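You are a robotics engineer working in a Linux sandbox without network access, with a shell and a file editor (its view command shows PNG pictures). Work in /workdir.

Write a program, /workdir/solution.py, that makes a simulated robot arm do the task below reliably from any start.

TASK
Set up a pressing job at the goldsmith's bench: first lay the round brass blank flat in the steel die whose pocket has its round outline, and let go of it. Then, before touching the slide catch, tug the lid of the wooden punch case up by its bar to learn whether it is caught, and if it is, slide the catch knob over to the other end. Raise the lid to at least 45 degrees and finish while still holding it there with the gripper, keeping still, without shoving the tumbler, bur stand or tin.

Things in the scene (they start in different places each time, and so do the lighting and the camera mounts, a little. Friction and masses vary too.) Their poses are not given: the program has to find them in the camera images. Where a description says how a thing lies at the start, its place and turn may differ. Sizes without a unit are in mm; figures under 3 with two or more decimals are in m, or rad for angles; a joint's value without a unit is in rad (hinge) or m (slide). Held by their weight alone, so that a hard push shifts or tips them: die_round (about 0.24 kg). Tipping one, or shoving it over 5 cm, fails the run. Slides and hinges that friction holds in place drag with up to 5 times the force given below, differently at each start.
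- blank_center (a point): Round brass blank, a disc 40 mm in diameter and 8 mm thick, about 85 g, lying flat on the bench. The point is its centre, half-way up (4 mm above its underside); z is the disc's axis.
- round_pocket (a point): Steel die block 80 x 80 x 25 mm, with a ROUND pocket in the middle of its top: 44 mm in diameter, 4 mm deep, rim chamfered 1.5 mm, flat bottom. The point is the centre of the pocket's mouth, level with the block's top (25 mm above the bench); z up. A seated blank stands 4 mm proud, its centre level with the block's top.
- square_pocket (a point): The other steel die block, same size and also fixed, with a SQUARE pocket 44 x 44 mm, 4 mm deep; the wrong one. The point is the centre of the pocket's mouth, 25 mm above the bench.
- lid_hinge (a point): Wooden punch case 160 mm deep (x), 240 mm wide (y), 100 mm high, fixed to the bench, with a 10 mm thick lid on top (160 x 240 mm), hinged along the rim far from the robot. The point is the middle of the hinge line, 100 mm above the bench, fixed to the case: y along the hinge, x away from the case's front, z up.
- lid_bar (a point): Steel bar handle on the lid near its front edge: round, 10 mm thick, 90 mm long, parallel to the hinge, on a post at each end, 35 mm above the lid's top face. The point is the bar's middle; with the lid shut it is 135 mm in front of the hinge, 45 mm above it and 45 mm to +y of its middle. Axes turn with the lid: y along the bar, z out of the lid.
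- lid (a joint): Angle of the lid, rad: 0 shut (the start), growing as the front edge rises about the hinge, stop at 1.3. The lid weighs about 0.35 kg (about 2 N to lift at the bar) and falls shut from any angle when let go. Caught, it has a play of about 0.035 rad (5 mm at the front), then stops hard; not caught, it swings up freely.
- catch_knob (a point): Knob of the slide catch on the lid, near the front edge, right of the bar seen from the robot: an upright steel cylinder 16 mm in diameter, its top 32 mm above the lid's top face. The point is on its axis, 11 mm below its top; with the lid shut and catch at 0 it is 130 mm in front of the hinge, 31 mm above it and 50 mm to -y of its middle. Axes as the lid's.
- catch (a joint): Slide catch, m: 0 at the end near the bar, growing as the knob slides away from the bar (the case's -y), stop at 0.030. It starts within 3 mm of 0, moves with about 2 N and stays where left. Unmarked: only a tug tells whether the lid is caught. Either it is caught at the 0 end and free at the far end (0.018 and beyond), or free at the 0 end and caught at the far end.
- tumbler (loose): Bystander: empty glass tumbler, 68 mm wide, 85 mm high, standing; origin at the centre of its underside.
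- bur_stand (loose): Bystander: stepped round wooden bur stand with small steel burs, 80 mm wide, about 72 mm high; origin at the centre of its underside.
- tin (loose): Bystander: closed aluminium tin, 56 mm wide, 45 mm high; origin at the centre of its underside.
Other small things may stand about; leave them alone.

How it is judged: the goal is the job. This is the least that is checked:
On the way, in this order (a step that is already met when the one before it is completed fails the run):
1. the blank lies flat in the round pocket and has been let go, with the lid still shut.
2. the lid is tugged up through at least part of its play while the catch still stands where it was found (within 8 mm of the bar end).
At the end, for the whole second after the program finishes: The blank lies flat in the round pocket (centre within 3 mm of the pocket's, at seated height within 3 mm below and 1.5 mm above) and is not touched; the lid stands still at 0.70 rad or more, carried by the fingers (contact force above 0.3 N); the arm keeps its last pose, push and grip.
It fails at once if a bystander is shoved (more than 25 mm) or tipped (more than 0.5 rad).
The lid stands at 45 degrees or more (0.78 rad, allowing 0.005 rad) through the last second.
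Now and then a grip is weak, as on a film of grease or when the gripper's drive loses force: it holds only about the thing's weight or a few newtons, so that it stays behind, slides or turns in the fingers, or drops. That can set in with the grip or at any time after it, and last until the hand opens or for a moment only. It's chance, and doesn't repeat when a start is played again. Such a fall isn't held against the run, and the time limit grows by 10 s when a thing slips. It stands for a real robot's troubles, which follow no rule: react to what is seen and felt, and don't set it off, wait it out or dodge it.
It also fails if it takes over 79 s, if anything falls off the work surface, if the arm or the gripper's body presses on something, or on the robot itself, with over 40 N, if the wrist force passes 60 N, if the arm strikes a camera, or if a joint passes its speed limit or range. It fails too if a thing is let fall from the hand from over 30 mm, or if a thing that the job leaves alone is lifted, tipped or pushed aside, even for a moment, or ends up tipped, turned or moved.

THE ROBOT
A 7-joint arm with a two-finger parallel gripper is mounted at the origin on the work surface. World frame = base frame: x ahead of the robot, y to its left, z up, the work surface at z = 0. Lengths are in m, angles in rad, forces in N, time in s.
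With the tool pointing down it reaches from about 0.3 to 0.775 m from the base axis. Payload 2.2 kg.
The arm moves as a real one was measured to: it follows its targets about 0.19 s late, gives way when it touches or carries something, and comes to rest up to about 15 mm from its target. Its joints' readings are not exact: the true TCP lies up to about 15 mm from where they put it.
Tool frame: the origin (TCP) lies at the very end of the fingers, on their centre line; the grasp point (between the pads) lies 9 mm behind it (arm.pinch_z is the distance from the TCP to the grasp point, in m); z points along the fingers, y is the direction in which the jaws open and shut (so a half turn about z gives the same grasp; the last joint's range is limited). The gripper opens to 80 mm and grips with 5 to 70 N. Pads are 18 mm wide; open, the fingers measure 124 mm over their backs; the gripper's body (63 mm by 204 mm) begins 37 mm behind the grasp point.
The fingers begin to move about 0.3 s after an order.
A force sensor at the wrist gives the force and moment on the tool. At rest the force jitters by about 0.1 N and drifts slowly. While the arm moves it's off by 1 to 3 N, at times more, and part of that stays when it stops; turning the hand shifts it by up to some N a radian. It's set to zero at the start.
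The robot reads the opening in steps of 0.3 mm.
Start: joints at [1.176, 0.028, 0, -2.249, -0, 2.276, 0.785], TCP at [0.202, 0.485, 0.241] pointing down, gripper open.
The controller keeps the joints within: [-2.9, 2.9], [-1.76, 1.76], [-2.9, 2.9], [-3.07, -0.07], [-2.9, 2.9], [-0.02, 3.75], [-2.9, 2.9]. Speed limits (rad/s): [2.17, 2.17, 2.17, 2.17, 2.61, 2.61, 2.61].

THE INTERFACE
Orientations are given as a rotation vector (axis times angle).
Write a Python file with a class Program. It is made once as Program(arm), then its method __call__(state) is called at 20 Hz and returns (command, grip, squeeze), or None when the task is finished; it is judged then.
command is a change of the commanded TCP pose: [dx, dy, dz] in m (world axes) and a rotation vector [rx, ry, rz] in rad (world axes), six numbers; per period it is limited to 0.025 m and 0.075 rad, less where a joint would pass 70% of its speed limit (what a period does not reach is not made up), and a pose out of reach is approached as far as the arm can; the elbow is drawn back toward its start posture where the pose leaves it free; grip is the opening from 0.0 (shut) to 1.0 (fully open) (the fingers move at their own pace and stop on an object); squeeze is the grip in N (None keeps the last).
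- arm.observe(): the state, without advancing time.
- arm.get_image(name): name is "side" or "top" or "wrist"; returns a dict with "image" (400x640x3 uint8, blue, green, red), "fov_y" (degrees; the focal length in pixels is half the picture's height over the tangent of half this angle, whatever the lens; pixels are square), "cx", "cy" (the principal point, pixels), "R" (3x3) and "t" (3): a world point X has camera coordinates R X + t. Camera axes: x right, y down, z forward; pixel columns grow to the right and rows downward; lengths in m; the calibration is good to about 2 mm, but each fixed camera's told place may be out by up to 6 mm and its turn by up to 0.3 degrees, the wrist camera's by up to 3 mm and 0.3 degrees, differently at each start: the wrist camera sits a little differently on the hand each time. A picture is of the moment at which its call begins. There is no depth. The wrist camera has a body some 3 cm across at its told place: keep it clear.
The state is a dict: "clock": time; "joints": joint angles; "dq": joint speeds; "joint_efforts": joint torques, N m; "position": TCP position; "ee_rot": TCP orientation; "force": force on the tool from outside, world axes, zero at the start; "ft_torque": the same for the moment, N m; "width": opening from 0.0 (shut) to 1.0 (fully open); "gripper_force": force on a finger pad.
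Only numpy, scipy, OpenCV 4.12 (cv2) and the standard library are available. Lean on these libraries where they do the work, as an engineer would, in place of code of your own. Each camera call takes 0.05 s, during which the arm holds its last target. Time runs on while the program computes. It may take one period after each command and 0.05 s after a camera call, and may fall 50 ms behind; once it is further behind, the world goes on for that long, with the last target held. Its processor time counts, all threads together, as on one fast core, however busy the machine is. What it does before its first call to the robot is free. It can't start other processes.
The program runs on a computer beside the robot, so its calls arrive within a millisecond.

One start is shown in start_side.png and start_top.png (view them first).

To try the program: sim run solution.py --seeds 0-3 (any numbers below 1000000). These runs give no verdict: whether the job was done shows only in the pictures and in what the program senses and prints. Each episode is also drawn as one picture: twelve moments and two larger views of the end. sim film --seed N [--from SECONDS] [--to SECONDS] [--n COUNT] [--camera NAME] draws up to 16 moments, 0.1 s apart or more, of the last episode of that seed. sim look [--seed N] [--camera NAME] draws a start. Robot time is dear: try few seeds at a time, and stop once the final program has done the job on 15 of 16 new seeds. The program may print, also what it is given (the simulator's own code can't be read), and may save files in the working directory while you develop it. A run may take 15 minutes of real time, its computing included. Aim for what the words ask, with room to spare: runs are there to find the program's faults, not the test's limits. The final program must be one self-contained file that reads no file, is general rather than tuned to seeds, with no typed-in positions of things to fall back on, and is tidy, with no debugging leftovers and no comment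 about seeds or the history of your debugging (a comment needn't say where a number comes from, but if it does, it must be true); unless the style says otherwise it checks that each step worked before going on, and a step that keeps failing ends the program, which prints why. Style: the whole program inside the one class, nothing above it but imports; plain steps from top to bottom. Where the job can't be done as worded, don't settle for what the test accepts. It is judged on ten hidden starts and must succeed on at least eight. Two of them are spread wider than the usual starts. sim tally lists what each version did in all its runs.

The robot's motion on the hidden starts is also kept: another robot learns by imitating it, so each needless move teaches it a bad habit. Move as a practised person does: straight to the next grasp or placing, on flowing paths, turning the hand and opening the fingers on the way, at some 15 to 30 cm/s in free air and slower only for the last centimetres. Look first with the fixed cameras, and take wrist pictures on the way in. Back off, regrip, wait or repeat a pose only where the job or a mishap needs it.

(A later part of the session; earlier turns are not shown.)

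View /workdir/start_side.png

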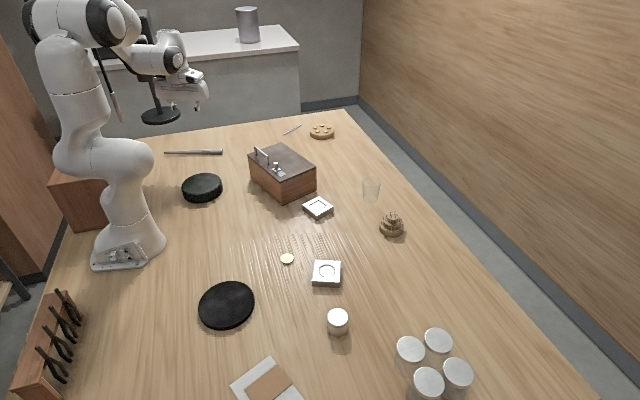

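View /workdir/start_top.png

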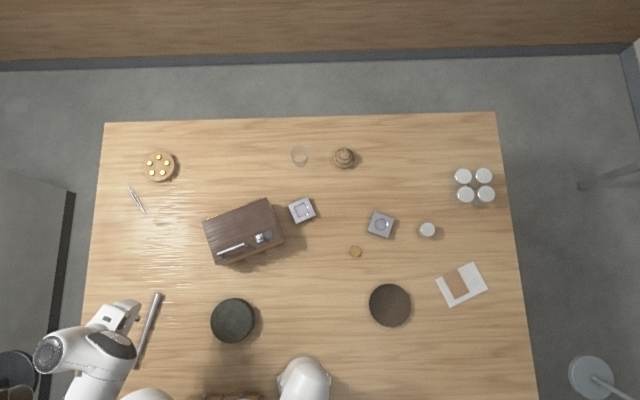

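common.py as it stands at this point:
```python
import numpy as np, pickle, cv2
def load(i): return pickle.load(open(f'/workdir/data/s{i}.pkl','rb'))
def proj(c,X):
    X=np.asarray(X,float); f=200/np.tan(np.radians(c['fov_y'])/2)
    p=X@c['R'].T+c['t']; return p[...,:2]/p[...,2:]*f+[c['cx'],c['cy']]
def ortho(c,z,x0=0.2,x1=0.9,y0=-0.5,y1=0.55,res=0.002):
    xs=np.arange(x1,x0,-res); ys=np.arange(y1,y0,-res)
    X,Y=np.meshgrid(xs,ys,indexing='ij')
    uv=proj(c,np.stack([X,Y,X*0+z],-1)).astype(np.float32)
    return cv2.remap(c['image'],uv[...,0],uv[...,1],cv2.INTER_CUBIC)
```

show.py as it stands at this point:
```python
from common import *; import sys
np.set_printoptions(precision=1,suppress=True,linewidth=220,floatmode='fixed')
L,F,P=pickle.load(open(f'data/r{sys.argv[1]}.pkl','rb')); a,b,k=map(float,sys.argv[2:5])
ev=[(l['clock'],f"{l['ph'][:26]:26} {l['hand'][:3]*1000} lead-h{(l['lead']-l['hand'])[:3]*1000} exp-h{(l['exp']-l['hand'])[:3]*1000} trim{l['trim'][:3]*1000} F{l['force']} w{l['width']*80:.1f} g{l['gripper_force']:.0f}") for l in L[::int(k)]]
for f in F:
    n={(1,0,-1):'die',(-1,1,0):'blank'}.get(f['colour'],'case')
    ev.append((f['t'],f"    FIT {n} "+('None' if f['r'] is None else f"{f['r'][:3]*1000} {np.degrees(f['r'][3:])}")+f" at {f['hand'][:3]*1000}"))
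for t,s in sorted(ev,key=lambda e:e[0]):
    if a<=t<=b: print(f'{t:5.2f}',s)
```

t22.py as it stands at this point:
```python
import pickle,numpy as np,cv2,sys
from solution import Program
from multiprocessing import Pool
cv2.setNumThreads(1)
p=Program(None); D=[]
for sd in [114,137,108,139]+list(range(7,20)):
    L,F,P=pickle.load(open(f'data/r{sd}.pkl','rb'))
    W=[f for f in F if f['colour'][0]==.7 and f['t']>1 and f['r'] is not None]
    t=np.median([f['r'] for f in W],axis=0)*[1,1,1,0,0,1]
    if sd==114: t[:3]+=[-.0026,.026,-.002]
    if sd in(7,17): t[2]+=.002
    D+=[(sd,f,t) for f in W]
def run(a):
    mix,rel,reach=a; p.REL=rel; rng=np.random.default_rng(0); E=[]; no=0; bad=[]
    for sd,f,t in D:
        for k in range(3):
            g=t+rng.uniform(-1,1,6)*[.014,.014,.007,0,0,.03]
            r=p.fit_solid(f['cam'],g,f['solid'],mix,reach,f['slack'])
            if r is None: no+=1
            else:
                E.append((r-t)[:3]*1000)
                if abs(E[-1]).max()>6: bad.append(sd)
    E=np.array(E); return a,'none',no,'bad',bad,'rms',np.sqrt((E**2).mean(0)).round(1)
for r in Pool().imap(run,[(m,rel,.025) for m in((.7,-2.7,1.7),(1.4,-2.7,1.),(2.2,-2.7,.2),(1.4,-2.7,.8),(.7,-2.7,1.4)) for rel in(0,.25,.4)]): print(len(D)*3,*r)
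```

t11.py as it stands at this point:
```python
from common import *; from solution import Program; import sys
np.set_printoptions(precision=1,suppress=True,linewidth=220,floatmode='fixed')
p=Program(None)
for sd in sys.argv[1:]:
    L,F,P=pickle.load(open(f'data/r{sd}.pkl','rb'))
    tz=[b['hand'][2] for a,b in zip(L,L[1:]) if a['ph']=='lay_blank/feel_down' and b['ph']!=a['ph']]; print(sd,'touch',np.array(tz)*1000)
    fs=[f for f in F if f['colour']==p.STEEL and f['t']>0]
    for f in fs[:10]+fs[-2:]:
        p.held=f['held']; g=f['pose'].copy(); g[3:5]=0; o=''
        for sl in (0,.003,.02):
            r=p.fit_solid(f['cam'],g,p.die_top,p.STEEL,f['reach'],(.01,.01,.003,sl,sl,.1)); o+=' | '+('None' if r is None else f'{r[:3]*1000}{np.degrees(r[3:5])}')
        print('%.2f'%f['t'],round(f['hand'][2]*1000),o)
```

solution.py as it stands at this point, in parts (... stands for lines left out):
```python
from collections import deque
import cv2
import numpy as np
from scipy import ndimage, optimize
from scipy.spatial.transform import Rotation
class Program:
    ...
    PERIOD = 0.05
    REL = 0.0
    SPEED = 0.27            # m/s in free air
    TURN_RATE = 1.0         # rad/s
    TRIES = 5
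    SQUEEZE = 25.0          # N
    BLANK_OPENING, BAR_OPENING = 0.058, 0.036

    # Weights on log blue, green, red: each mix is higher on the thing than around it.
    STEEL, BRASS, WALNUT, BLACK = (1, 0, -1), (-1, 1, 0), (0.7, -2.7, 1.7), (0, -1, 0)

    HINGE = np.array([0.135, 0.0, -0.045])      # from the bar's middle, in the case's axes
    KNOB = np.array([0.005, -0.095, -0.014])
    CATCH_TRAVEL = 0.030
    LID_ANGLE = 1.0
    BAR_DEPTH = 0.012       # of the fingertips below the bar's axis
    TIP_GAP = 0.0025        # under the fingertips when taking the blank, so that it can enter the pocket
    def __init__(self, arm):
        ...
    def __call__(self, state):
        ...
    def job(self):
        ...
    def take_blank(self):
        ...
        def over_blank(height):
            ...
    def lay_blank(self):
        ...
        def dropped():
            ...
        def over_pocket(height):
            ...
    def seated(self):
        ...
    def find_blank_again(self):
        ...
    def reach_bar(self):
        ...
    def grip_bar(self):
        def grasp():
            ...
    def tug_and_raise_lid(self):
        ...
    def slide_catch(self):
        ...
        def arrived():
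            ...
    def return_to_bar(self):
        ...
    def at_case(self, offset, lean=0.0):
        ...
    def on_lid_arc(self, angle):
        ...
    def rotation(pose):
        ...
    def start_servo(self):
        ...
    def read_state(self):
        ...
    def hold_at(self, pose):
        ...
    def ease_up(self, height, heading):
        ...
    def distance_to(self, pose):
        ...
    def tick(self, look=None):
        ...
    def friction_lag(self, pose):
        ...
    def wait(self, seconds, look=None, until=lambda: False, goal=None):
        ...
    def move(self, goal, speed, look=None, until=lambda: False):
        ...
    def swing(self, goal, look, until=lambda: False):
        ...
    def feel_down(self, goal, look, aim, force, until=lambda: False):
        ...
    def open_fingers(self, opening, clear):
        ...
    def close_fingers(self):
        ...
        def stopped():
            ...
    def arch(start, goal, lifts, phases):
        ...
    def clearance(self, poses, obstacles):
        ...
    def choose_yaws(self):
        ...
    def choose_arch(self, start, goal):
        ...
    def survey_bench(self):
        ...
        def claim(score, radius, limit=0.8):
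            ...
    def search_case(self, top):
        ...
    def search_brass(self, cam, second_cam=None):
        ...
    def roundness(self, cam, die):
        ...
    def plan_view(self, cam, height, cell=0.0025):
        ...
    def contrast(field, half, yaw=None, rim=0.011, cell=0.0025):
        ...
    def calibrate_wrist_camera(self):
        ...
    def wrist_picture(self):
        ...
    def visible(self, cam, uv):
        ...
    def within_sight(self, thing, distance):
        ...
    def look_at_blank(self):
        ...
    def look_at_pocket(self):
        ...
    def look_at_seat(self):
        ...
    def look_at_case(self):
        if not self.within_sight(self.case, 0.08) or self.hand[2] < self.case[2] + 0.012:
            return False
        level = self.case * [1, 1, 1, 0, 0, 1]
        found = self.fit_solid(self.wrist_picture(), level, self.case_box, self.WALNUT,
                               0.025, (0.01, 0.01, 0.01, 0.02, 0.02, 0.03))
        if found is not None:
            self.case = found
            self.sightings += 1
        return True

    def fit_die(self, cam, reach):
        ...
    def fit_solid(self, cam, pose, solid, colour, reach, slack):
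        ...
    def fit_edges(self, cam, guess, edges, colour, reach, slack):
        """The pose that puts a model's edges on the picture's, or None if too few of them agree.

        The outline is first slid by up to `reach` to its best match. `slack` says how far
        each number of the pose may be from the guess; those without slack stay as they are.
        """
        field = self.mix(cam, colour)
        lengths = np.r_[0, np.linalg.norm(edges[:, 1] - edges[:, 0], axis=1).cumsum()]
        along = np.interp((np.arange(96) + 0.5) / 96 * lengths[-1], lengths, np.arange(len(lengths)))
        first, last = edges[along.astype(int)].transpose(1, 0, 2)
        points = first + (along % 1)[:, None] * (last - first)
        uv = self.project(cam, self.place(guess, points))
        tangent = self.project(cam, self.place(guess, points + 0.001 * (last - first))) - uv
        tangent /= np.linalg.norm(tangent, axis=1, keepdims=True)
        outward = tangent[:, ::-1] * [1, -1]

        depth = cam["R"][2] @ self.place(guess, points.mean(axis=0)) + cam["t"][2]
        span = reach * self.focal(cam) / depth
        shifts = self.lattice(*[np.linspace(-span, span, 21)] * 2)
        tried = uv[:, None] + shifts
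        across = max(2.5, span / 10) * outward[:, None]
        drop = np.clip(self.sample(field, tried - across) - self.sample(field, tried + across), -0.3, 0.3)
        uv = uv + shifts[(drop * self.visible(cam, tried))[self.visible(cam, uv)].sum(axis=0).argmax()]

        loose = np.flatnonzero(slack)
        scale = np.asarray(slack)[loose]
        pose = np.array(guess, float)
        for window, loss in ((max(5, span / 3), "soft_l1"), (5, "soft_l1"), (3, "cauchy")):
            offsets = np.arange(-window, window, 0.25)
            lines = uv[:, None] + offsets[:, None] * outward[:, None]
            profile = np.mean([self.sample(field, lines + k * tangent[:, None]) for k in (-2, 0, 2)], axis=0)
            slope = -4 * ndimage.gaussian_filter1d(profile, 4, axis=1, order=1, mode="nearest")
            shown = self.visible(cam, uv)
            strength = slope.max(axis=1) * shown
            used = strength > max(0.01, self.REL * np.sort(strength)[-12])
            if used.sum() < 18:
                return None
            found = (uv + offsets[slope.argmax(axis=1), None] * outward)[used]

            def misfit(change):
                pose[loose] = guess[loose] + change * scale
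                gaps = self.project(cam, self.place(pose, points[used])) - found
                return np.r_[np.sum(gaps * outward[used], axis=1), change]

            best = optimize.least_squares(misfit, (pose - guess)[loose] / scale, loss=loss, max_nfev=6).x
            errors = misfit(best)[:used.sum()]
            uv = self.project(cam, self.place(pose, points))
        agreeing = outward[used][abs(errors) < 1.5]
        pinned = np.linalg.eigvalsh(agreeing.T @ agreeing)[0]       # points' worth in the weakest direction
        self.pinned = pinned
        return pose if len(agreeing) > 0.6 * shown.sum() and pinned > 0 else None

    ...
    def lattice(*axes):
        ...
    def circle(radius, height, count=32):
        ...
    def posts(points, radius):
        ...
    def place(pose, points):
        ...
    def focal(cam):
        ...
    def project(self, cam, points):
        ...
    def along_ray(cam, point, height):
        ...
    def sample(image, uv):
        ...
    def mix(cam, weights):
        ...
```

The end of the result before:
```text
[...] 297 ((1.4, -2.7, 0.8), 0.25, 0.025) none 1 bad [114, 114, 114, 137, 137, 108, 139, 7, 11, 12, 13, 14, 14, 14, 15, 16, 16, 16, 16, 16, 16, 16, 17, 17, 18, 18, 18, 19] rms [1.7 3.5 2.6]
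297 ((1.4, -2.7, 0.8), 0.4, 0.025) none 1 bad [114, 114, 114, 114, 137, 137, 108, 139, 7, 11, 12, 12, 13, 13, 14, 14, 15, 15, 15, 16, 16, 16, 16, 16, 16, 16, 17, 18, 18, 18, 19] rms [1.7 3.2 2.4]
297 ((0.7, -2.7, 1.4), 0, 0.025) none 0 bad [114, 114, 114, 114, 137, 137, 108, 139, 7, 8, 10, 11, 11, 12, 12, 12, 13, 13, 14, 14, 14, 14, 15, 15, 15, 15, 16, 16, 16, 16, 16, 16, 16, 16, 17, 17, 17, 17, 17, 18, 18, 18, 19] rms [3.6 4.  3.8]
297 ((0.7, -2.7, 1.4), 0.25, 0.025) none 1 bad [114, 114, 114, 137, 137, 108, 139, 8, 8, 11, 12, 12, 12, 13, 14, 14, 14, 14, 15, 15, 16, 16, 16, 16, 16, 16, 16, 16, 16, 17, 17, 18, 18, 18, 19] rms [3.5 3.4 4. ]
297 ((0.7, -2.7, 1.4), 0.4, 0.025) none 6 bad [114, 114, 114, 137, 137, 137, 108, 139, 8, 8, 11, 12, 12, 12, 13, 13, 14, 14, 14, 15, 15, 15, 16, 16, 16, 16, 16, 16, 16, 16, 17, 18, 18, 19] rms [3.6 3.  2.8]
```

```bash
cd /workdir && python3 - <<'P'
s=open('t22.py').read()
s=s[:s.index('def run')]+'''
np.set_printoptions(precision=1,suppress=True,linewidth=220,floatmode='fixed')
p.REL=.4; rng=np.random.default_rng(0); ims=[]; mix=(1.4,-2.7,1.)
for sd,f,t in D:
    for k in range(3):
        g=t+rng.uniform(-1,1,6)*[.014,.014,.007,0,0,.03]
        r=p.fit_solid(f['cam'],g,f['solid'],mix,.025,f['slack'])
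        if r is not None and abs((r-t)[:3]).max()>.006:
            print(sd,round(f['t'],1),(g-t)[:3]*1000,(r-t)[:3]*1000,np.degrees((r-t)[3:]),round(p.pinned,1),(f['hand'][:3]-t[:3])*1000)
            m=p.mix(f['cam'],mix); im=cv2.cvtColor(np.clip((m-np.median(m))*200+128,0,255).astype(np.uint8),cv2.COLOR_GRAY2BGR)
            for q,c in((g,(0,255,0)),(r,(0,0,255))): cv2.polylines(im,[cv2.convexHull(p.project(f['cam'],p.place(q,f['solid'])).round().astype(np.int32))],True,c)
            ims.append(im)
ims=ims[::2]
cv2.imwrite('pics/a.png',np.vstack([np.hstack(ims[3*r:3*r+3]) for r in range(4)]))
'''
open('t23.py','w').write(s)
P
python3 t23.py
```

View /workdir/pics/a.png

```text
114 11.5 [-1.7 12.7 -0.0] [-0.6 13.3  1.3] [-0.7 -0.0 -0.0] 1.0 [  2.7 -28.9  17.0]
114 11.5 [-2.4  6.6  3.0] [-0.1  7.1  1.4] [-0.8  0.0 -0.0] 1.0 [  2.7 -28.9  17.0]
137 12.9 [ 8.5 11.9 -3.3] [-2.3 10.9 -1.1] [-1.3  0.0 -0.0] 0.3 [ 38.1 -59.1  74.1]
137 13.3 [10.9 -7.7 -5.3] [ 2.7 -8.6  0.5] [-0.9 -0.1  0.0] 0.7 [ 17.9 -29.8  72.7]
137 13.7 [-0.3 13.3  3.9] [-1.8 13.2  1.6] [-0.6  0.0  0.1] 0.8 [ 0.5 -7.6 47.4]
137 13.9 [10.1 -7.1 -5.0] [ 7.0  3.7 -5.7] [-0.3  0.0  0.3] 10.8 [-1.6 -1.6 24.1]
108 12.6 [-8.9 13.0  4.2] [-0.8 13.9  1.8] [-0.8 -0.0 -0.0] 0.8 [ -9.8 -24.7  67.3]
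139 12.0 [0.9 8.8 7.0] [-1.5  8.3  1.2] [-1.0  0.0 -0.0] 0.9 [ 17.4 -19.7  68.8]
139 12.0 [-8.7 10.2  0.9] [-2.8 11.7  0.9] [-1.0 -0.2 -0.0] 0.8 [ 17.4 -19.7  68.8]
7 12.6 [9.4 7.2 2.7] [0.8 7.3 0.1] [-0.9  0.1 -0.0] 0.8 [ 16.9 -35.1  68.2]
8 11.7 [-12.1   7.7   4.5] [-2.4  9.7  0.5] [-1.1 -0.1 -0.1] 0.7 [ 22.3 -37.8  62.9]
11 10.3 [12.8  6.1  5.8] [ 1.6  7.2 -0.9] [-0.9  0.2  0.0] 0.7 [  8.2 -63.4  68.6]
14 16.4 [-10.7   8.9  -2.2] [-10.0   9.7  -0.8] [-1.0 -0.2 -0.1] 0.6 [ 13.8 -35.6  63.6]
15 15.6 [-11.9 -13.3  -4.0] [-1.1 -8.9 -0.0] [-1.3 -0.2 -0.2] 2.7 [  6.9 -69.2  68.9]
15 19.2 [  1.4 -13.2  -4.1] [-1.6 -3.4 -7.0] [ 4.2 -0.3  0.1] 5.0 [16.5 -2.2 25.2]
16 10.8 [11.3 11.0  5.2] [-0.7 10.9 -1.0] [-1.6  0.1 -0.1] 0.7 [ 25.6 -57.8  71.5]
16 11.0 [ 0.1 12.8  5.5] [-0.2 13.1  0.7] [-1.4  0.1 -0.1] 0.7 [  9.5 -23.6  64.9]
16 11.0 [10.2 12.5  2.1] [-0.2 12.3  0.7] [-1.4  0.1 -0.1] 0.7 [  9.5 -23.6  64.9]
16 16.0 [-10.0  -8.6  -6.8] [ 3.4 -3.0 -7.9] [ 0.5 -0.2 -0.1] 16.9 [66.9 10.4 55.7]
16 16.0 [-6.0  8.5 -4.4] [ 3.6 -2.6 -7.4] [-0.1 -0.0 -0.1] 19.3 [66.9 10.4 55.7]
16 16.4 [-12.7   4.4  -6.8] [-2.1  2.2 -7.1] [-1.9 -0.2  0.2] 12.7 [ 9.6  3.9 22.1]
17 11.8 [-2.7 11.8  2.6] [ 1.6 11.8 -0.8] [-1.1  0.0 -0.2] 0.5 [ 34.4 -64.6  69.4]
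17 11.8 [-0.9 13.2  1.0] [ 1.7 13.2 -0.7] [-1.1 -0.0 -0.2] 0.4 [ 34.4 -64.6  69.4]
18 11.1 [12.7 13.6  1.4] [ 2.1 14.3  0.7] [-0.9  0.1 -0.1] 0.6 [ 10.9 -34.6  70.6]
18 11.5 [ 2.9 -3.3 -6.9] [-0.3  0.9 -6.1] [-0.6 -0.1  0.2] 18.6 [-2.0 -3.2 37.3]
19 12.2 [-4.8 -0.6 -6.6] [-0.5  0.7 -6.7] [-0.2 -0.1 -0.0] 18.7 [-7.7 -5.0 30.4]
```

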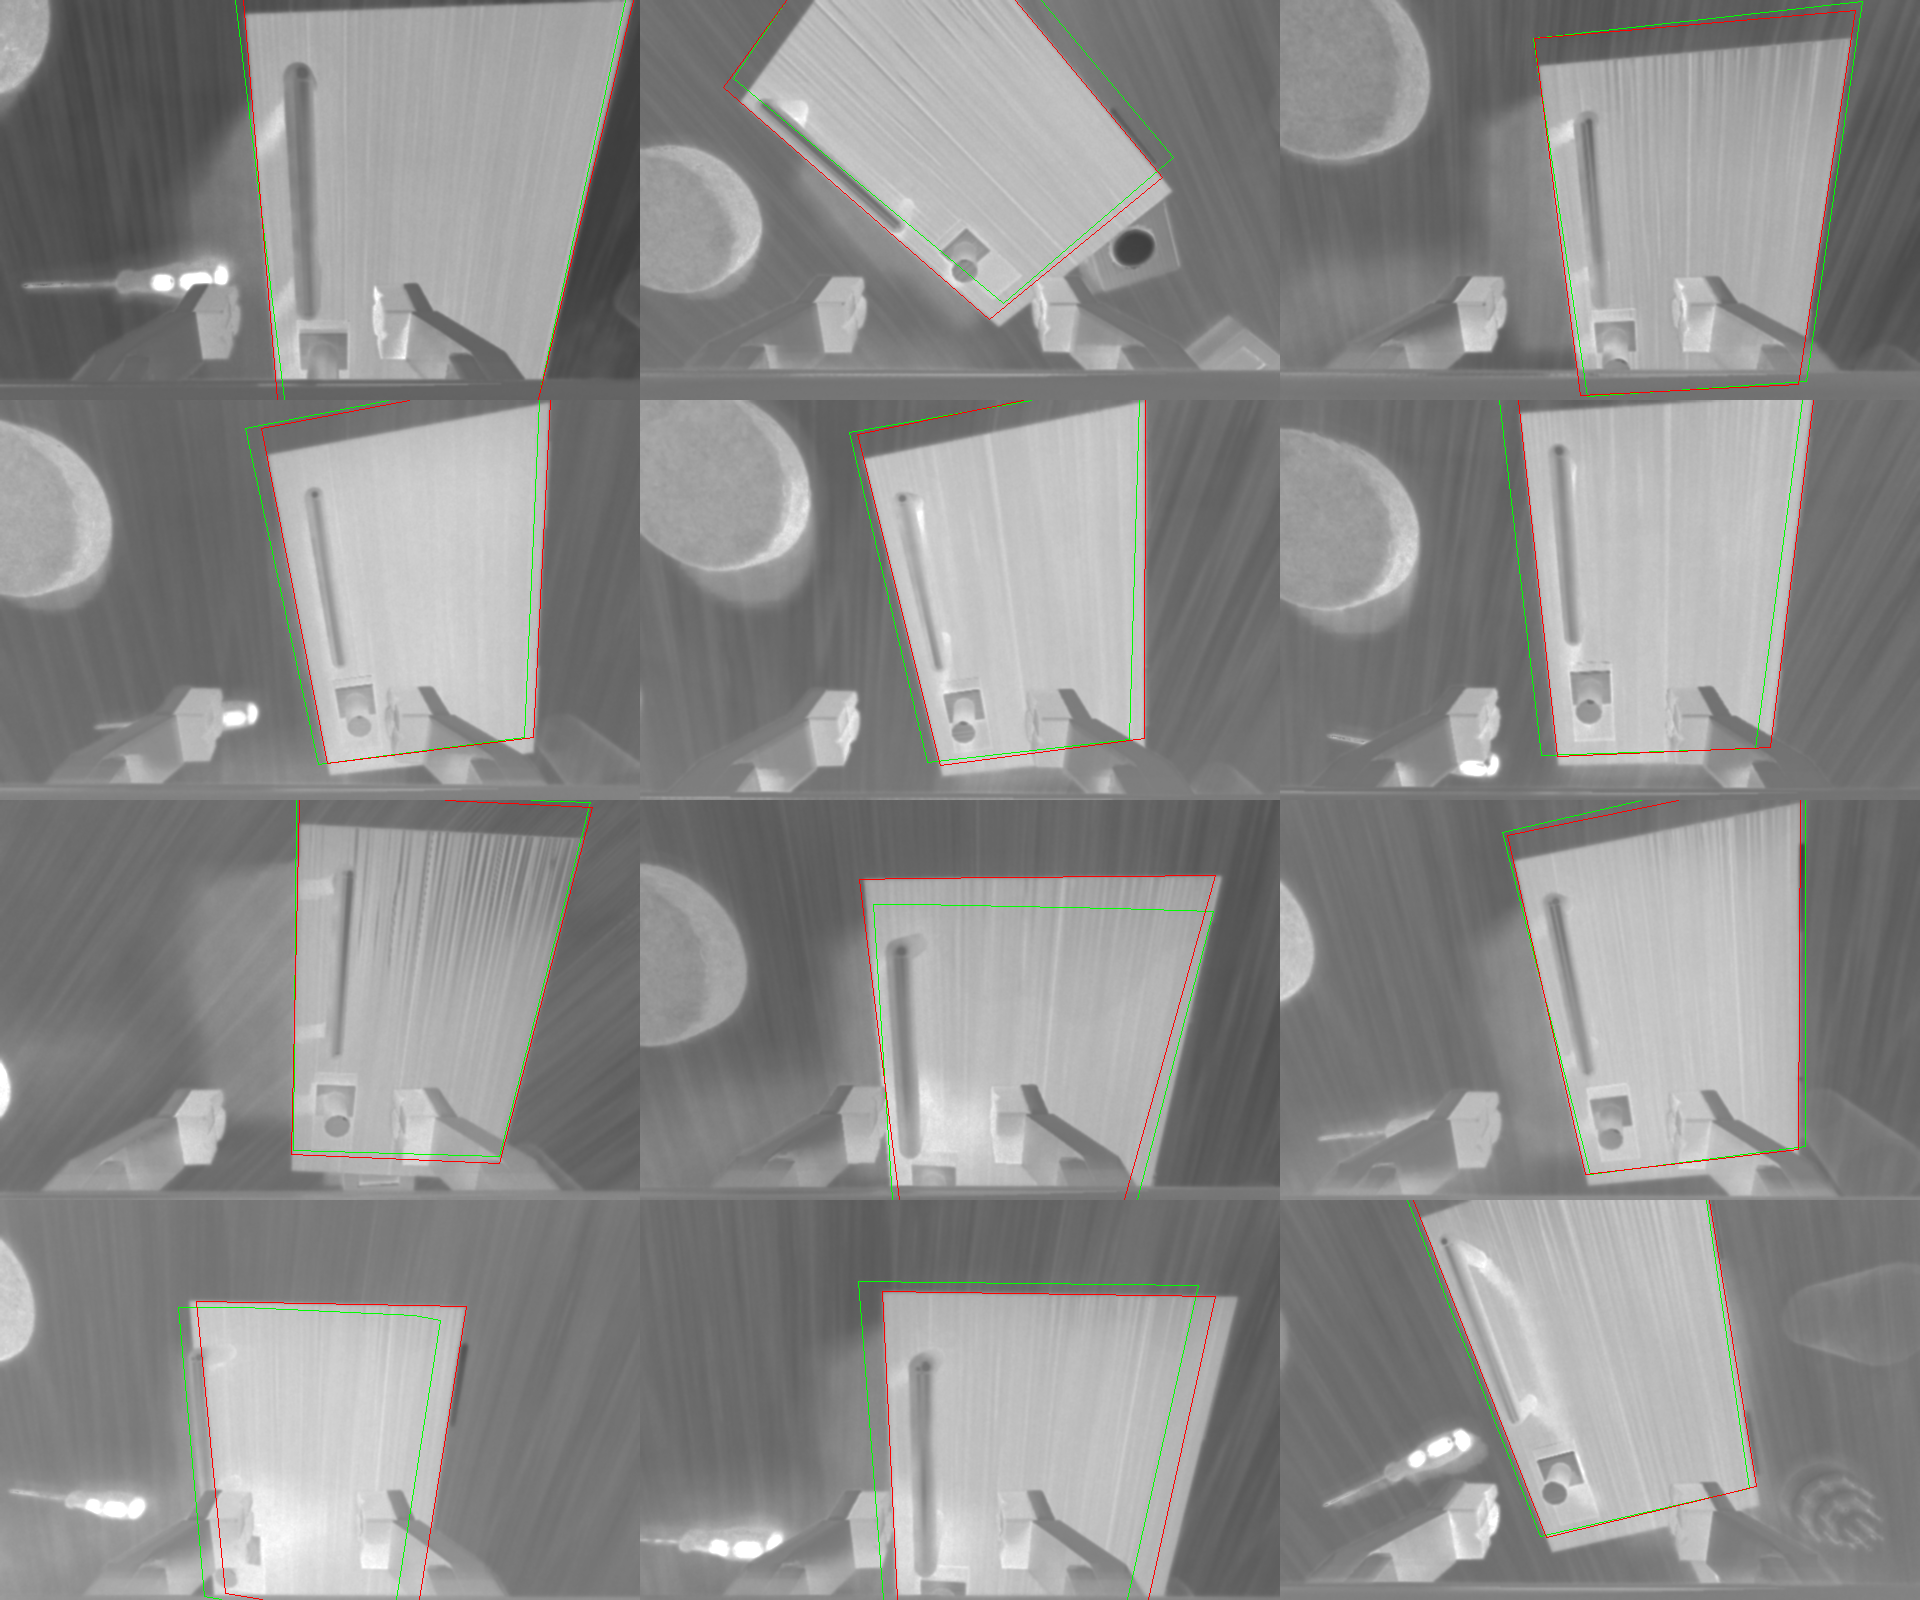

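```bash
cd /workdir && python3 - <<'P'
s=open('solution.py').read()
a=s.index("        shifts = self.lattice(*[np.linspace(-span, span, 21)] * 2)")
b=s.index("        for window, loss in")
s=s[:a]+'''        shifts = self.lattice(*[np.linspace(-reach, reach, 21)] * 2, [0])
        tried = self.project(cam, self.place(guess, points)[:, None] + shifts)
        across = max(2.5, span / 10) * outward[:, None]
        drop = np.clip(self.sample(field, tried - across) - self.sample(field, tried + across), -0.3, 0.3)
        match = (drop * self.visible(cam, tried))[self.visible(cam, uv)].sum(axis=0).argmax()
        pose, uv = guess + np.r_[shifts[match], 0, 0, 0], tried[:, match]

        loose = np.flatnonzero(slack)
        scale = np.asarray(slack)[loose]
'''+s[b:]
s=s.replace("pinned > 0 else","pinned > 5 else").replace("max(5, span / 3)","max(5, span / self.DIV)").replace("    REL = 0.0\n","    REL = 0.0\n    DIV = 3\n    AG = 0.6\n").replace("> 0.6 * shown","> self.AG * shown")
open('solution.py','w').write(s)
s=open('t22.py').read()
s=s.replace("mix,rel,reach=a; p.REL=rel;","mix,rel,reach,p.DIV,p.AG=a; p.REL=rel;")
s=s[:s.index("for r in Pool")]+"for r in Pool().imap(run,[(m,rel,.025,d,ag) for m in((1.4,-2.7,1.),(1.7,-2.7,.7)) for rel in(0.25,.4) for d in(3,2) for ag in(.6,.75)]): print(len(D)*3,*r)\n"
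open('t22.py','w').write(s)
P
OMP_NUM_THREADS=1 OPENBLAS_NUM_THREADS=1 python3 t22.py
```

```text
297 ((1.4, -2.7, 1.0), 0.25, 0.025, 3, 0.6) none 4 bad [9, 12, 14, 15, 16, 16, 18] rms [1.2 1.3 2.1]
297 ((1.4, -2.7, 1.0), 0.25, 0.025, 3, 0.75) none 10 bad [12, 15, 16, 16] rms [1.1 1.3 2. ]
297 ((1.4, -2.7, 1.0), 0.25, 0.025, 2, 0.6) none 3 bad [12, 12, 14, 15, 16, 16, 17] rms [1.  1.5 1.9]
297 ((1.4, -2.7, 1.0), 0.25, 0.025, 2, 0.75) none 6 bad [12, 12, 14, 16, 16] rms [1.  1.3 1.9]
297 ((1.4, -2.7, 1.0), 0.4, 0.025, 3, 0.6) none 6 bad [9, 14, 15, 16, 16, 16, 17, 18, 19] rms [1.4 1.4 2.1]
297 ((1.4, -2.7, 1.0), 0.4, 0.025, 3, 0.75) none 12 bad [16, 16, 16, 17] rms [1.3 1.2 1.9]
297 ((1.4, -2.7, 1.0), 0.4, 0.025, 2, 0.6) none 5 bad [12, 12, 14, 15, 16, 16, 17] rms [1.4 1.4 2.2]
297 ((1.4, -2.7, 1.0), 0.4, 0.025, 2, 0.75) none 10 bad [12, 12, 16, 16, 17] rms [1.4 1.2 2.1]
297 ((1.7, -2.7, 0.7), 0.25, 0.025, 3, 0.6) none 6 bad [14, 15, 16, 16, 18] rms [1.1 1.3 2. ]
297 ((1.7, -2.7, 0.7), 0.25, 0.025, 3, 0.75) none 11 bad [15, 16, 16] rms [1.1 1.2 1.8]
297 ((1.7, -2.7, 0.7), 0.25, 0.025, 2, 0.6) none 6 bad [9, 14, 17] rms [0.9 1.4 1.5]
297 ((1.7, -2.7, 0.7), 0.25, 0.025, 2, 0.75) none 9 bad [14] rms [0.9 1.2 1.5]
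297 ((1.7, -2.7, 0.7), 0.4, 0.025, 3, 0.6) none 8 bad [9, 14, 15, 16, 17, 18] rms [1.5 1.3 2.2]
297 ((1.7, -2.7, 0.7), 0.4, 0.025, 3, 0.75) none 13 bad [15, 16, 17] rms [1.4 1.2 2.1]
297 ((1.7, -2.7, 0.7), 0.4, 0.025, 2, 0.6) none 8 bad [14, 15, 17] rms [0.9 1.4 1.6]
297 ((1.7, -2.7, 0.7), 0.4, 0.025, 2, 0.75) none 12 bad [] rms [0.9 1.2 1.5]
```

```bash
cd /workdir && sed -i 's/(0.7, -2.7, 1.7)/(1.7, -2.7, 0.7)/; s/0.025, (0.01, 0.01, 0.01, 0.02, 0.02, 0.03))/0.012 if self.sightings else 0.025, (0.01, 0.01, 0.01, 0.02, 0.02, 0.03))/' solution.py && cat > t24.py <<'P'
from common import *; import collections,sys
import solution, old_sol
from multiprocessing import Pool
cv2.setNumThreads(1)
np.set_printoptions(precision=1,suppress=True,linewidth=220,floatmode='fixed')
class A:
    def __init__(s,d): s.d=d
    def get_image(s,n): return s.d[n]
    def observe(s): return s.d['st']
def survey(M,i):
    d=load(i); p=M.Program(A(d)); p.state=d['st']; p.start_servo()
    try: p.survey_bench()
    except RuntimeError as e: return np.full(13,9.)
    p.calibrate_wrist_camera()
    return np.r_[p.case[:2],p.case[5]*.1,p.die[:2],p.blank[:2],p.camera_shift,0,0,0]
ids=list(range(24))+list(range(100,140))
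OLD={i:survey(old_sol,i) for i in ids}
R={sd:pickle.load(open(f'data/r{sd}.pkl','rb'))[1] for sd in [114,137,108,139]+list(range(7,20))}
def run(a):
    P=solution.Program; o=f'== {a}\n'
    if a: P.REL,P.DIV,P.AG=a
    for i in ids:
        d=(survey(solution,i)-OLD[i])[:10]*1000
        if abs(d[:7]).max()>3 or abs(d[7:]).max()>.7: o+=f' start {i} {d}\n'
    p=P(None); cnt=collections.Counter()
    for sd,F in R.items():
        for f in F:
            if f['t']<1 or f['colour'][0]==.7: continue
            p.held=f['held']; k={(1,0,-1):'die',(-1,1,0):'blank'}[f['colour']]+str(f['slack'][:3])
            r=p.fit_solid(f['cam'],f['pose'],f['solid'],f['colour'],f['reach'],f['slack'])
            cnt[k,'n']+=1
            if r is None and f['r'] is not None: cnt[k,'lost']+=1
            if r is not None and f['r'] is None: cnt[k,'won']+=1
            if r is not None and f['r'] is not None and np.linalg.norm((r-f['r'])[:3])>.001: o+=f" moved {sd} {k} {f['t']:.1f} {(r-f['r'])[:3]*1000}\n"
    return o+str(sorted(cnt.items()))
for o in Pool().imap(run,eval(sys.argv[1])): print(o)
P
OMP_NUM_THREADS=1 OPENBLAS_NUM_THREADS=1 python3 t24.py "[(0,3,.6),(.25,2,.6),(.25,2,.72)]"
```

```text
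== (0, 3, 0.6)
 start 0 [13.8  4.7 -1.5 -0.0  0.1  0.0  0.0 -0.0  0.0  0.0]
 start 1 [ 2.5  8.5 -8.1  0.0  0.0  0.0  0.0  0.0  0.0 -0.0]
 start 2 [12.1  5.7  5.9  0.0 -0.0  0.0  0.0  0.0 -0.0  0.0]
 start 3 [13.4  9.0  1.2  0.0  0.0  0.0  0.0 -0.0  0.0  0.0]
 start 4 [ 6.8  6.6 -4.6 -0.0 -0.0  0.0  0.0 -0.0 -0.0  0.0]
 start 7 [ 2.0  6.3 -4.2  0.0 -0.0  0.0  0.0 -0.0  0.0  0.0]
 start 8 [ 4.0 14.1 -6.6  0.0 -0.0  0.0  0.0 -0.0  0.0  0.0]
 start 9 [-1.0 -3.5  1.1 -0.0 -0.1  0.0  0.0  0.0 -0.0 -0.0]
 start 13 [ 9.3  8.1  4.7 -0.0  0.0  0.0  0.0  0.0  0.0 -0.0]
 start 14 [10.4  8.4  0.2  0.0  0.0  0.0  0.0 -0.0 -0.0 -0.0]
 start 15 [ 2.7  7.2 -3.4  0.0 -0.0  0.0  0.0 -0.0  0.0 -0.0]
 start 16 [10.3 -0.1  4.4  0.0  0.1  0.0  0.0 -0.0  0.0 -0.0]
 start 18 [ 4.1 12.1 -2.3  0.0  0.0  0.0  0.0  0.0 -0.0 -0.0]
 start 19 [ 2.8  5.4 -1.9  0.0 -0.0  0.0  0.0 -0.0 -0.0  0.0]
 start 20 [10.0  9.1 -0.4 -0.0 -0.0  0.0  0.0 -0.0 -0.0  0.0]
 start 21 [ 2.0  8.1 -2.3  0.0 -0.0  0.0  0.0  0.0  0.0 -0.0]
 start 22 [13.8 13.6  0.7 -0.1 -0.0  0.0  0.0 -0.0  0.0 -0.0]
 start 23 [13.2  8.9  1.1  0.0 -0.0  0.0  0.0 -0.0 -0.0  0.0]
 start 100 [-1.4  5.8 -2.1 -0.0 -0.0  0.0  0.0 -0.0  0.0  0.0]
 start 101 [14.1  9.4  1.0 -0.0 -0.0  0.0  0.0  0.0 -0.0 -0.0]
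 start 103 [ 7.9 12.1 -0.4  0.0  0.0  0.0  0.0  0.0 -0.0 -0.0]
 start 106 [ 0.1 -2.5  4.1 -0.0  0.0  0.0  0.0 -0.0 -0.0  0.0]
 start 108 [13.5  4.4  0.1 -0.0 -0.0  0.0  0.0  0.0 -0.0 -0.0]
 start 109 [ 8.8  5.3  5.3 -0.0 -0.0  0.0  0.0 -0.0 -0.0  0.0]
 start 110 [ 3.6  4.3 -3.1 -0.0 -0.0  0.0  0.0  0.0 -0.0 -0.0]
 start 111 [ 9.9  9.0 -2.3  0.0 -0.0  0.0  0.0  0.0 -0.0 -0.0]
 start 113 [ 4.7  4.7 -1.6  0.0 -0.0  0.0  0.0  0.0 -0.0 -0.0]
 start 114 [ 5.5  0.6 -0.1 -0.0  0.0  0.0  0.0 -0.0 -0.0  0.0]
 start 115 [ 8.1  4.5 -0.4 -0.0  0.0  0.0  0.0 -0.0 -0.0 -0.0]
 start 116 [ 8.5  5.2  1.1 -0.0  0.0  0.0  0.0  0.0  0.0 -0.0]
 start 117 [15.3  1.5  3.2 -0.0  0.0  0.0  0.0 -0.0 -0.0  0.0]
 start 120 [ 3.7  0.5  6.6  0.0 -0.0  0.0  0.0 -0.0  0.0  0.0]
 start 123 [ 8.5 -1.2  1.2  0.0  0.0  0.0  0.0  0.0 -0.0 -0.0]
 start 124 [-0.6 -4.5  0.5 -0.0  0.0  0.0  0.0  0.0  0.0 -0.0]
 start 127 [13.4  5.7 -0.1  0.0  0.0  0.0  0.0  0.0 -0.0  0.0]
 start 128 [ 5.7  3.2  1.8  0.0  0.1  0.0  0.0 -0.0  0.0  0.0]
 start 130 [15.0  6.1  0.6 -0.0 -0.0  0.0  0.0 -0.0 -0.0 -0.0]
 start 131 [ 0.5  3.2 -2.7  0.0  0.0  0.0  0.0 -0.0 -0.0  0.0]
 start 132 [10.8 12.9 -0.5  0.0  0.1  0.0  0.0 -0.0  0.0  0.0]
 start 134 [-0.7 -3.7  0.4 -0.0  0.0  0.0  0.0  0.0 -0.0 -0.0]
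 start 135 [10.6 10.1 -0.5 -0.0  0.0  0.0  0.0 -0.0 -0.0 -0.0]
 start 137 [11.5  4.0  1.1 -0.0  0.0  0.0  0.0  0.0  0.0 -0.0]
 start 139 [ 6.8  8.5  0.9 -0.1  0.0  0.0  0.0  0.0 -0.0 -0.0]
 moved 12 blank(0.02, 0.02, 0.02) 8.5 [-0.2  0.6  1.2]
[(('blank(0.005, 0.002, 0)', 'lost'), 2), (('blank(0.005, 0.002, 0)', 'n'), 129), (('blank(0.01, 0.01, 0)', 'n'), 39), (('blank(0.02, 0.02, 0.002)', 'n'), 171), (('blank(0.02, 0.02, 0.02)', 'n'), 6), (('die(0.01, 0.01, 0.003)', 'lost'), 1), (('die(0.01, 0.01, 0.003)', 'n'), 168)]
== (0.25, 2, 0.6)
 start 0 [13.6  4.5 -1.6 -0.0  0.1  0.0  0.0 -0.0  0.0  0.0]
 start 1 [-2.0  5.7 -3.4  0.0  0.0  0.0  0.0  0.0 -0.0  0.0]
 start 2 [12.4  5.8  5.7  0.0 -0.0  0.0  0.0  0.0 -0.0 -0.0]
 start 3 [13.5  9.0  1.4  0.0  0.0  0.0  0.0 -0.0  0.0  0.0]
 start 4 [ 7.1  6.8 -4.8 -0.0 -0.0  0.0  0.0  0.0 -0.0 -0.0]
 start 7 [ 2.0  6.8 -4.3  0.0 -0.0  0.0  0.0 -0.0  0.0  0.1]
 start 8 [ 1.5 12.1 -6.0  0.0 -0.0  0.0  0.0 -0.0  0.0 -0.0]
 start 13 [ 9.3  8.6  4.3 -0.0  0.0  0.0  0.0  0.0  0.0 -0.0]
 start 14 [10.4  8.4  0.2  0.0  0.0  0.0  0.0  0.0 -0.0 -0.0]
 start 15 [ 2.6  7.3 -3.6  0.0 -0.0  0.0  0.0 -0.0  0.0 -0.0]
 start 16 [10.1 -0.2  4.0  0.0  0.1  0.0  0.0 -0.0  0.0 -0.0]
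 start 18 [ 4.3 12.2 -2.6  0.0  0.0  0.0  0.0  0.0  0.0 -0.0]
 start 19 [ 2.6  5.1 -1.8  0.0 -0.0  0.0  0.0 -0.0 -0.0  0.0]
 start 20 [10.0  9.1 -0.4 -0.0 -0.0  0.0  0.0 -0.0 -0.0  0.0]
 start 21 [ 2.0  7.6 -2.2  0.0 -0.0  0.0  0.0 -0.0  0.0  0.0]
 start 22 [17.6 18.4  1.6 -0.1 -0.0  0.0  0.0  0.0 -0.0 -0.0]
 start 23 [ 6.7  5.2 -1.2  0.0 -0.0  0.0  0.0  0.0  0.0 -0.0]
 start 100 [-1.4  5.8 -2.1 -0.0 -0.0  0.0  0.0 -0.0  0.0  0.0]
 start 101 [ 4.8  2.1  0.1 -0.0 -0.0  0.0  0.0 -0.0 -0.0 -0.0]
 start 103 [ 7.5 12.4 -0.5  0.0  0.0  0.0  0.0 -0.0 -0.0 -0.0]
 start 108 [13.4  4.3  0.2 -0.0 -0.0  0.0  0.0 -0.0 -0.0 -0.0]
 start 109 [ 8.2  5.2  4.7 -0.0 -0.0  0.0  0.0 -0.0 -0.0  0.0]
 start 110 [ 3.7  4.5 -3.3 -0.0 -0.0  0.0  0.0  0.0  0.0 -0.0]
 start 111 [ 6.3  6.2 -4.7  0.0 -0.0  0.0  0.0  0.0 -0.0 -0.0]
 start 113 [ 4.4  4.7 -1.7  0.0 -0.0  0.0  0.0  0.0 -0.0 -0.0]
 start 114 [ 5.5  0.4 -0.0 -0.0  0.0  0.0  0.0 -0.0 -0.0  0.0]
 start 115 [ 8.3  4.4  0.3 -0.0  0.0  0.0  0.0 -0.0 -0.0  0.0]
 start 116 [ 8.5  5.2  1.1 -0.0  0.0  0.0  0.0  0.0  0.0  0.0]
 start 117 [15.4  1.4  3.3 -0.0  0.0  0.0  0.0  0.0 -0.0 -0.0]
 start 123 [ 8.5 -1.2  1.2  0.0  0.0  0.0  0.0 -0.0  0.0  0.0]
 start 124 [-0.5 -4.6  1.3 -0.0  0.0  0.0  0.0  0.0  0.0  0.0]
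 start 127 [13.4  5.7 -0.1  0.0  0.0  0.0  0.0  0.1  0.1 -0.1]
 start 128 [ 5.7  3.2  1.8  0.0  0.1  0.0  0.0  0.0 -0.0  0.0]
 start 130 [14.8  5.8  0.6 -0.0 -0.0  0.0  0.0 -0.0  0.0 -0.0]
 start 131 [ 0.5  3.1 -2.7  0.0  0.0  0.0  0.0 -0.0 -0.0  0.0]
 start 132 [10.6 12.9 -1.0  0.0  0.1  0.0  0.0 -0.0 -0.0  0.0]
 start 135 [10.6 10.1 -0.4 -0.0  0.0  0.0  0.0  0.0 -0.0 -0.0]
 start 137 [11.5  4.1  1.0 -0.0  0.0  0.0  0.0  0.0  0.0 -0.0]
 start 139 [ 6.8  8.5  0.9 -0.1  0.0  0.0  0.0  0.0  0.0 -0.0]
 moved 12 blank(0.02, 0.02, 0.02) 8.5 [-0.3  1.5  2.9]
 moved 16 blank(0.02, 0.02, 0.02) 8.5 [ 0.3 -0.2  1.1]
[(('blank(0.005, 0.002, 0)', 'lost'), 3), (('blank(0.005, 0.002, 0)', 'n'), 129), (('blank(0.005, 0.002, 0)', 'won'), 1), (('blank(0.01, 0.01, 0)', 'n'), 39), (('blank(0.02, 0.02, 0.002)', 'n'), 171), (('blank(0.02, 0.02, 0.02)', 'n'), 6), (('die(0.01, 0.01, 0.003)', 'lost'), 1), (('die(0.01, 0.01, 0.003)', 'n'), 168)]
== (0.25, 2, 0.72)
 start 0 [13.6  4.5 -1.6 -0.0  0.1  0.0  0.0 -0.0  0.0  0.0]
 start 1 [8584.4 8668.1 8941.9 8505.2 9179.0 8552.5 9025.0 9001.1 9002.2 8999.3]
 start 2 [8539.3 8688.9 8957.8 8390.8 9008.2 8562.5 9127.5 9001.8 8999.6 8999.0]
 start 3 [13.5  9.0  1.4  0.0  0.0  0.0  0.0 -0.0  0.0  0.0]
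 start 4 [ 8.9  5.3 -3.9 -0.0 -0.0  0.0  0.0  0.0 -0.0 -0.0]
 start 5 [8546.4 8705.9 8946.3 8402.6 9228.3 8527.5 9255.0 8997.5 8999.2 8998.0]
 start 7 [8563.5 8734.8 8995.3 8378.4 9016.3 8485.0 9355.0 8999.5 9000.8 9000.0]
 start 8 [8573.7 8702.2 8967.2 8359.7 9098.1 8570.0 9280.0 9000.3 9001.1 9000.0]
 start 9 [8551.0 8769.9 8915.0 8323.4 9063.1 8462.5 9140.0 8999.5 8998.7 9000.3]
 start 10 [13.1 13.7  2.2 -0.0 -0.1  0.0  0.0 -0.0  0.0  0.0]
 start 13 [ 4.6  3.8  2.3 -0.0  0.0  0.0  0.0  0.0  0.0 -0.0]
 start 14 [10.4  8.4  0.2  0.0  0.0  0.0  0.0  0.0 -0.0 -0.0]
 start 15 [ 2.0  5.9 -2.4  0.0 -0.0  0.0  0.0 -0.0  0.0 -0.0]
 start 16 [10.1 -0.2  4.0  0.0  0.1  0.0  0.0 -0.0  0.0 -0.0]
 start 18 [ 3.0  8.6 -3.5  0.0  0.0  0.0  0.0  0.0  0.0 -0.0]
 start 19 [ 2.6  5.1 -1.8  0.0 -0.0  0.0  0.0 -0.0 -0.0  0.0]
 start 20 [10.0  9.1 -0.4 -0.0 -0.0  0.0  0.0 -0.0 -0.0  0.0]
 start 21 [ 2.0  7.6 -2.2  0.0 -0.0  0.0  0.0 -0.0  0.0  0.0]
 start 22 [17.6 18.4  1.6 -0.1 -0.0  0.0  0.0  0.0 -0.0 -0.0]
 start 23 [8529.9 8806.0 8946.0 8420.6 9205.6 8472.5 9067.5 9000.0 8999.8 9001.9]
 start 100 [-1.4  5.8 -2.1 -0.0 -0.0  0.0  0.0 -0.0  0.0  0.0]
 start 101 [8552.4 8794.6 8940.0 8315.1 9218.0 8675.0 9290.0 9000.7 8999.8 9000.2]
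 start 103 [ 8.7 -1.0  4.9  0.0  0.0  0.0  0.0 -0.0 -0.0 -0.0]
 start 104 [8538.5 8723.8 8938.5 8404.9 9046.0 8552.5 9292.5 9000.9 9000.8 9000.1]
 start 106 [8562.6 8726.9 8949.9 8411.9 9269.9 8507.5 9185.0 8999.1 8999.5 9000.5]
 start 108 [8518.6 8799.3 8986.0 8450.3 9150.1 8462.5 9007.5 9001.6 9000.2 8997.9]
 start 109 [ 8.2  5.2  4.7 -0.0 -0.0  0.0  0.0 -0.0 -0.0  0.0]
 start 110 [ 5.5  7.5 -5.3 -0.0 -0.0  0.0  0.0  0.0  0.0 -0.0]
 start 111 [12.0  9.2  1.7  0.0 -0.0  0.0  0.0  0.0 -0.0 -0.0]
 start 113 [ 6.4  1.2  3.5  0.0 -0.0  0.0  0.0  0.0 -0.0 -0.0]
 start 114 [ 5.5  0.4 -0.0 -0.0  0.0  0.0  0.0 -0.0 -0.0  0.0]
 start 115 [ 8.3  4.4  0.3 -0.0  0.0  0.0  0.0 -0.0 -0.0  0.0]
 start 116 [ 8.5  5.2  1.1 -0.0  0.0  0.0  0.0  0.0  0.0  0.0]
 start 117 [14.0  0.3  3.9 -0.0  0.0  0.0  0.0  0.0 -0.0 -0.0]
 start 118 [16.3  8.1  2.8  0.0 -0.0  0.0  0.0 -0.0 -0.0  0.0]
 start 120 [17.0 17.2  0.5  0.0 -0.0  0.0  0.0  0.0  0.0  0.0]
 start 123 [ 8.5 -1.2  1.2  0.0  0.0  0.0  0.0 -0.0  0.0  0.0]
 start 124 [8592.8 8731.8 8911.9 8429.0 9177.5 8617.5 9300.0 9001.5 8999.8 8998.4]
 start 127 [13.4  5.7 -0.1  0.0  0.0  0.0  0.0  0.1  0.1 -0.1]
 start 128 [ 5.7  3.2  1.8  0.0  0.1  0.0  0.0  0.0 -0.0  0.0]
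 start 130 [14.8  5.8  0.6 -0.0 -0.0  0.0  0.0 -0.0  0.0 -0.0]
 start 131 [ 0.5  3.1 -2.7  0.0  0.0  0.0  0.0 -0.0 -0.0  0.0]
 start 132 [10.6 12.9 -1.0  0.0  0.1  0.0  0.0 -0.0 -0.0  0.0]
 start 135 [10.6 10.1 -0.4 -0.0  0.0  0.0  0.0  0.0 -0.0 -0.0]
 start 137 [11.5  4.1  1.0 -0.0  0.0  0.0  0.0  0.0  0.0 -0.0]
 start 139 [ 5.2  4.6  2.7 -0.1  0.0  0.0  0.0  0.0  0.0 -0.0]
 moved 12 blank(0.02, 0.02, 0.02) 8.5 [-0.3  1.5  2.9]
 moved 16 blank(0.02, 0.02, 0.02) 8.5 [ 0.3 -0.2  1.1]
[(('blank(0.005, 0.002, 0)', 'lost'), 27), (('blank(0.005, 0.002, 0)', 'n'), 129), (('blank(0.01, 0.01, 0)', 'n'), 39), (('blank(0.02, 0.02, 0.002)', 'n'), 171), (('blank(0.02, 0.02, 0.02)', 'n'), 6), (('die(0.01, 0.01, 0.003)', 'lost'), 1), (('die(0.01, 0.01, 0.003)', 'n'), 168)]
```

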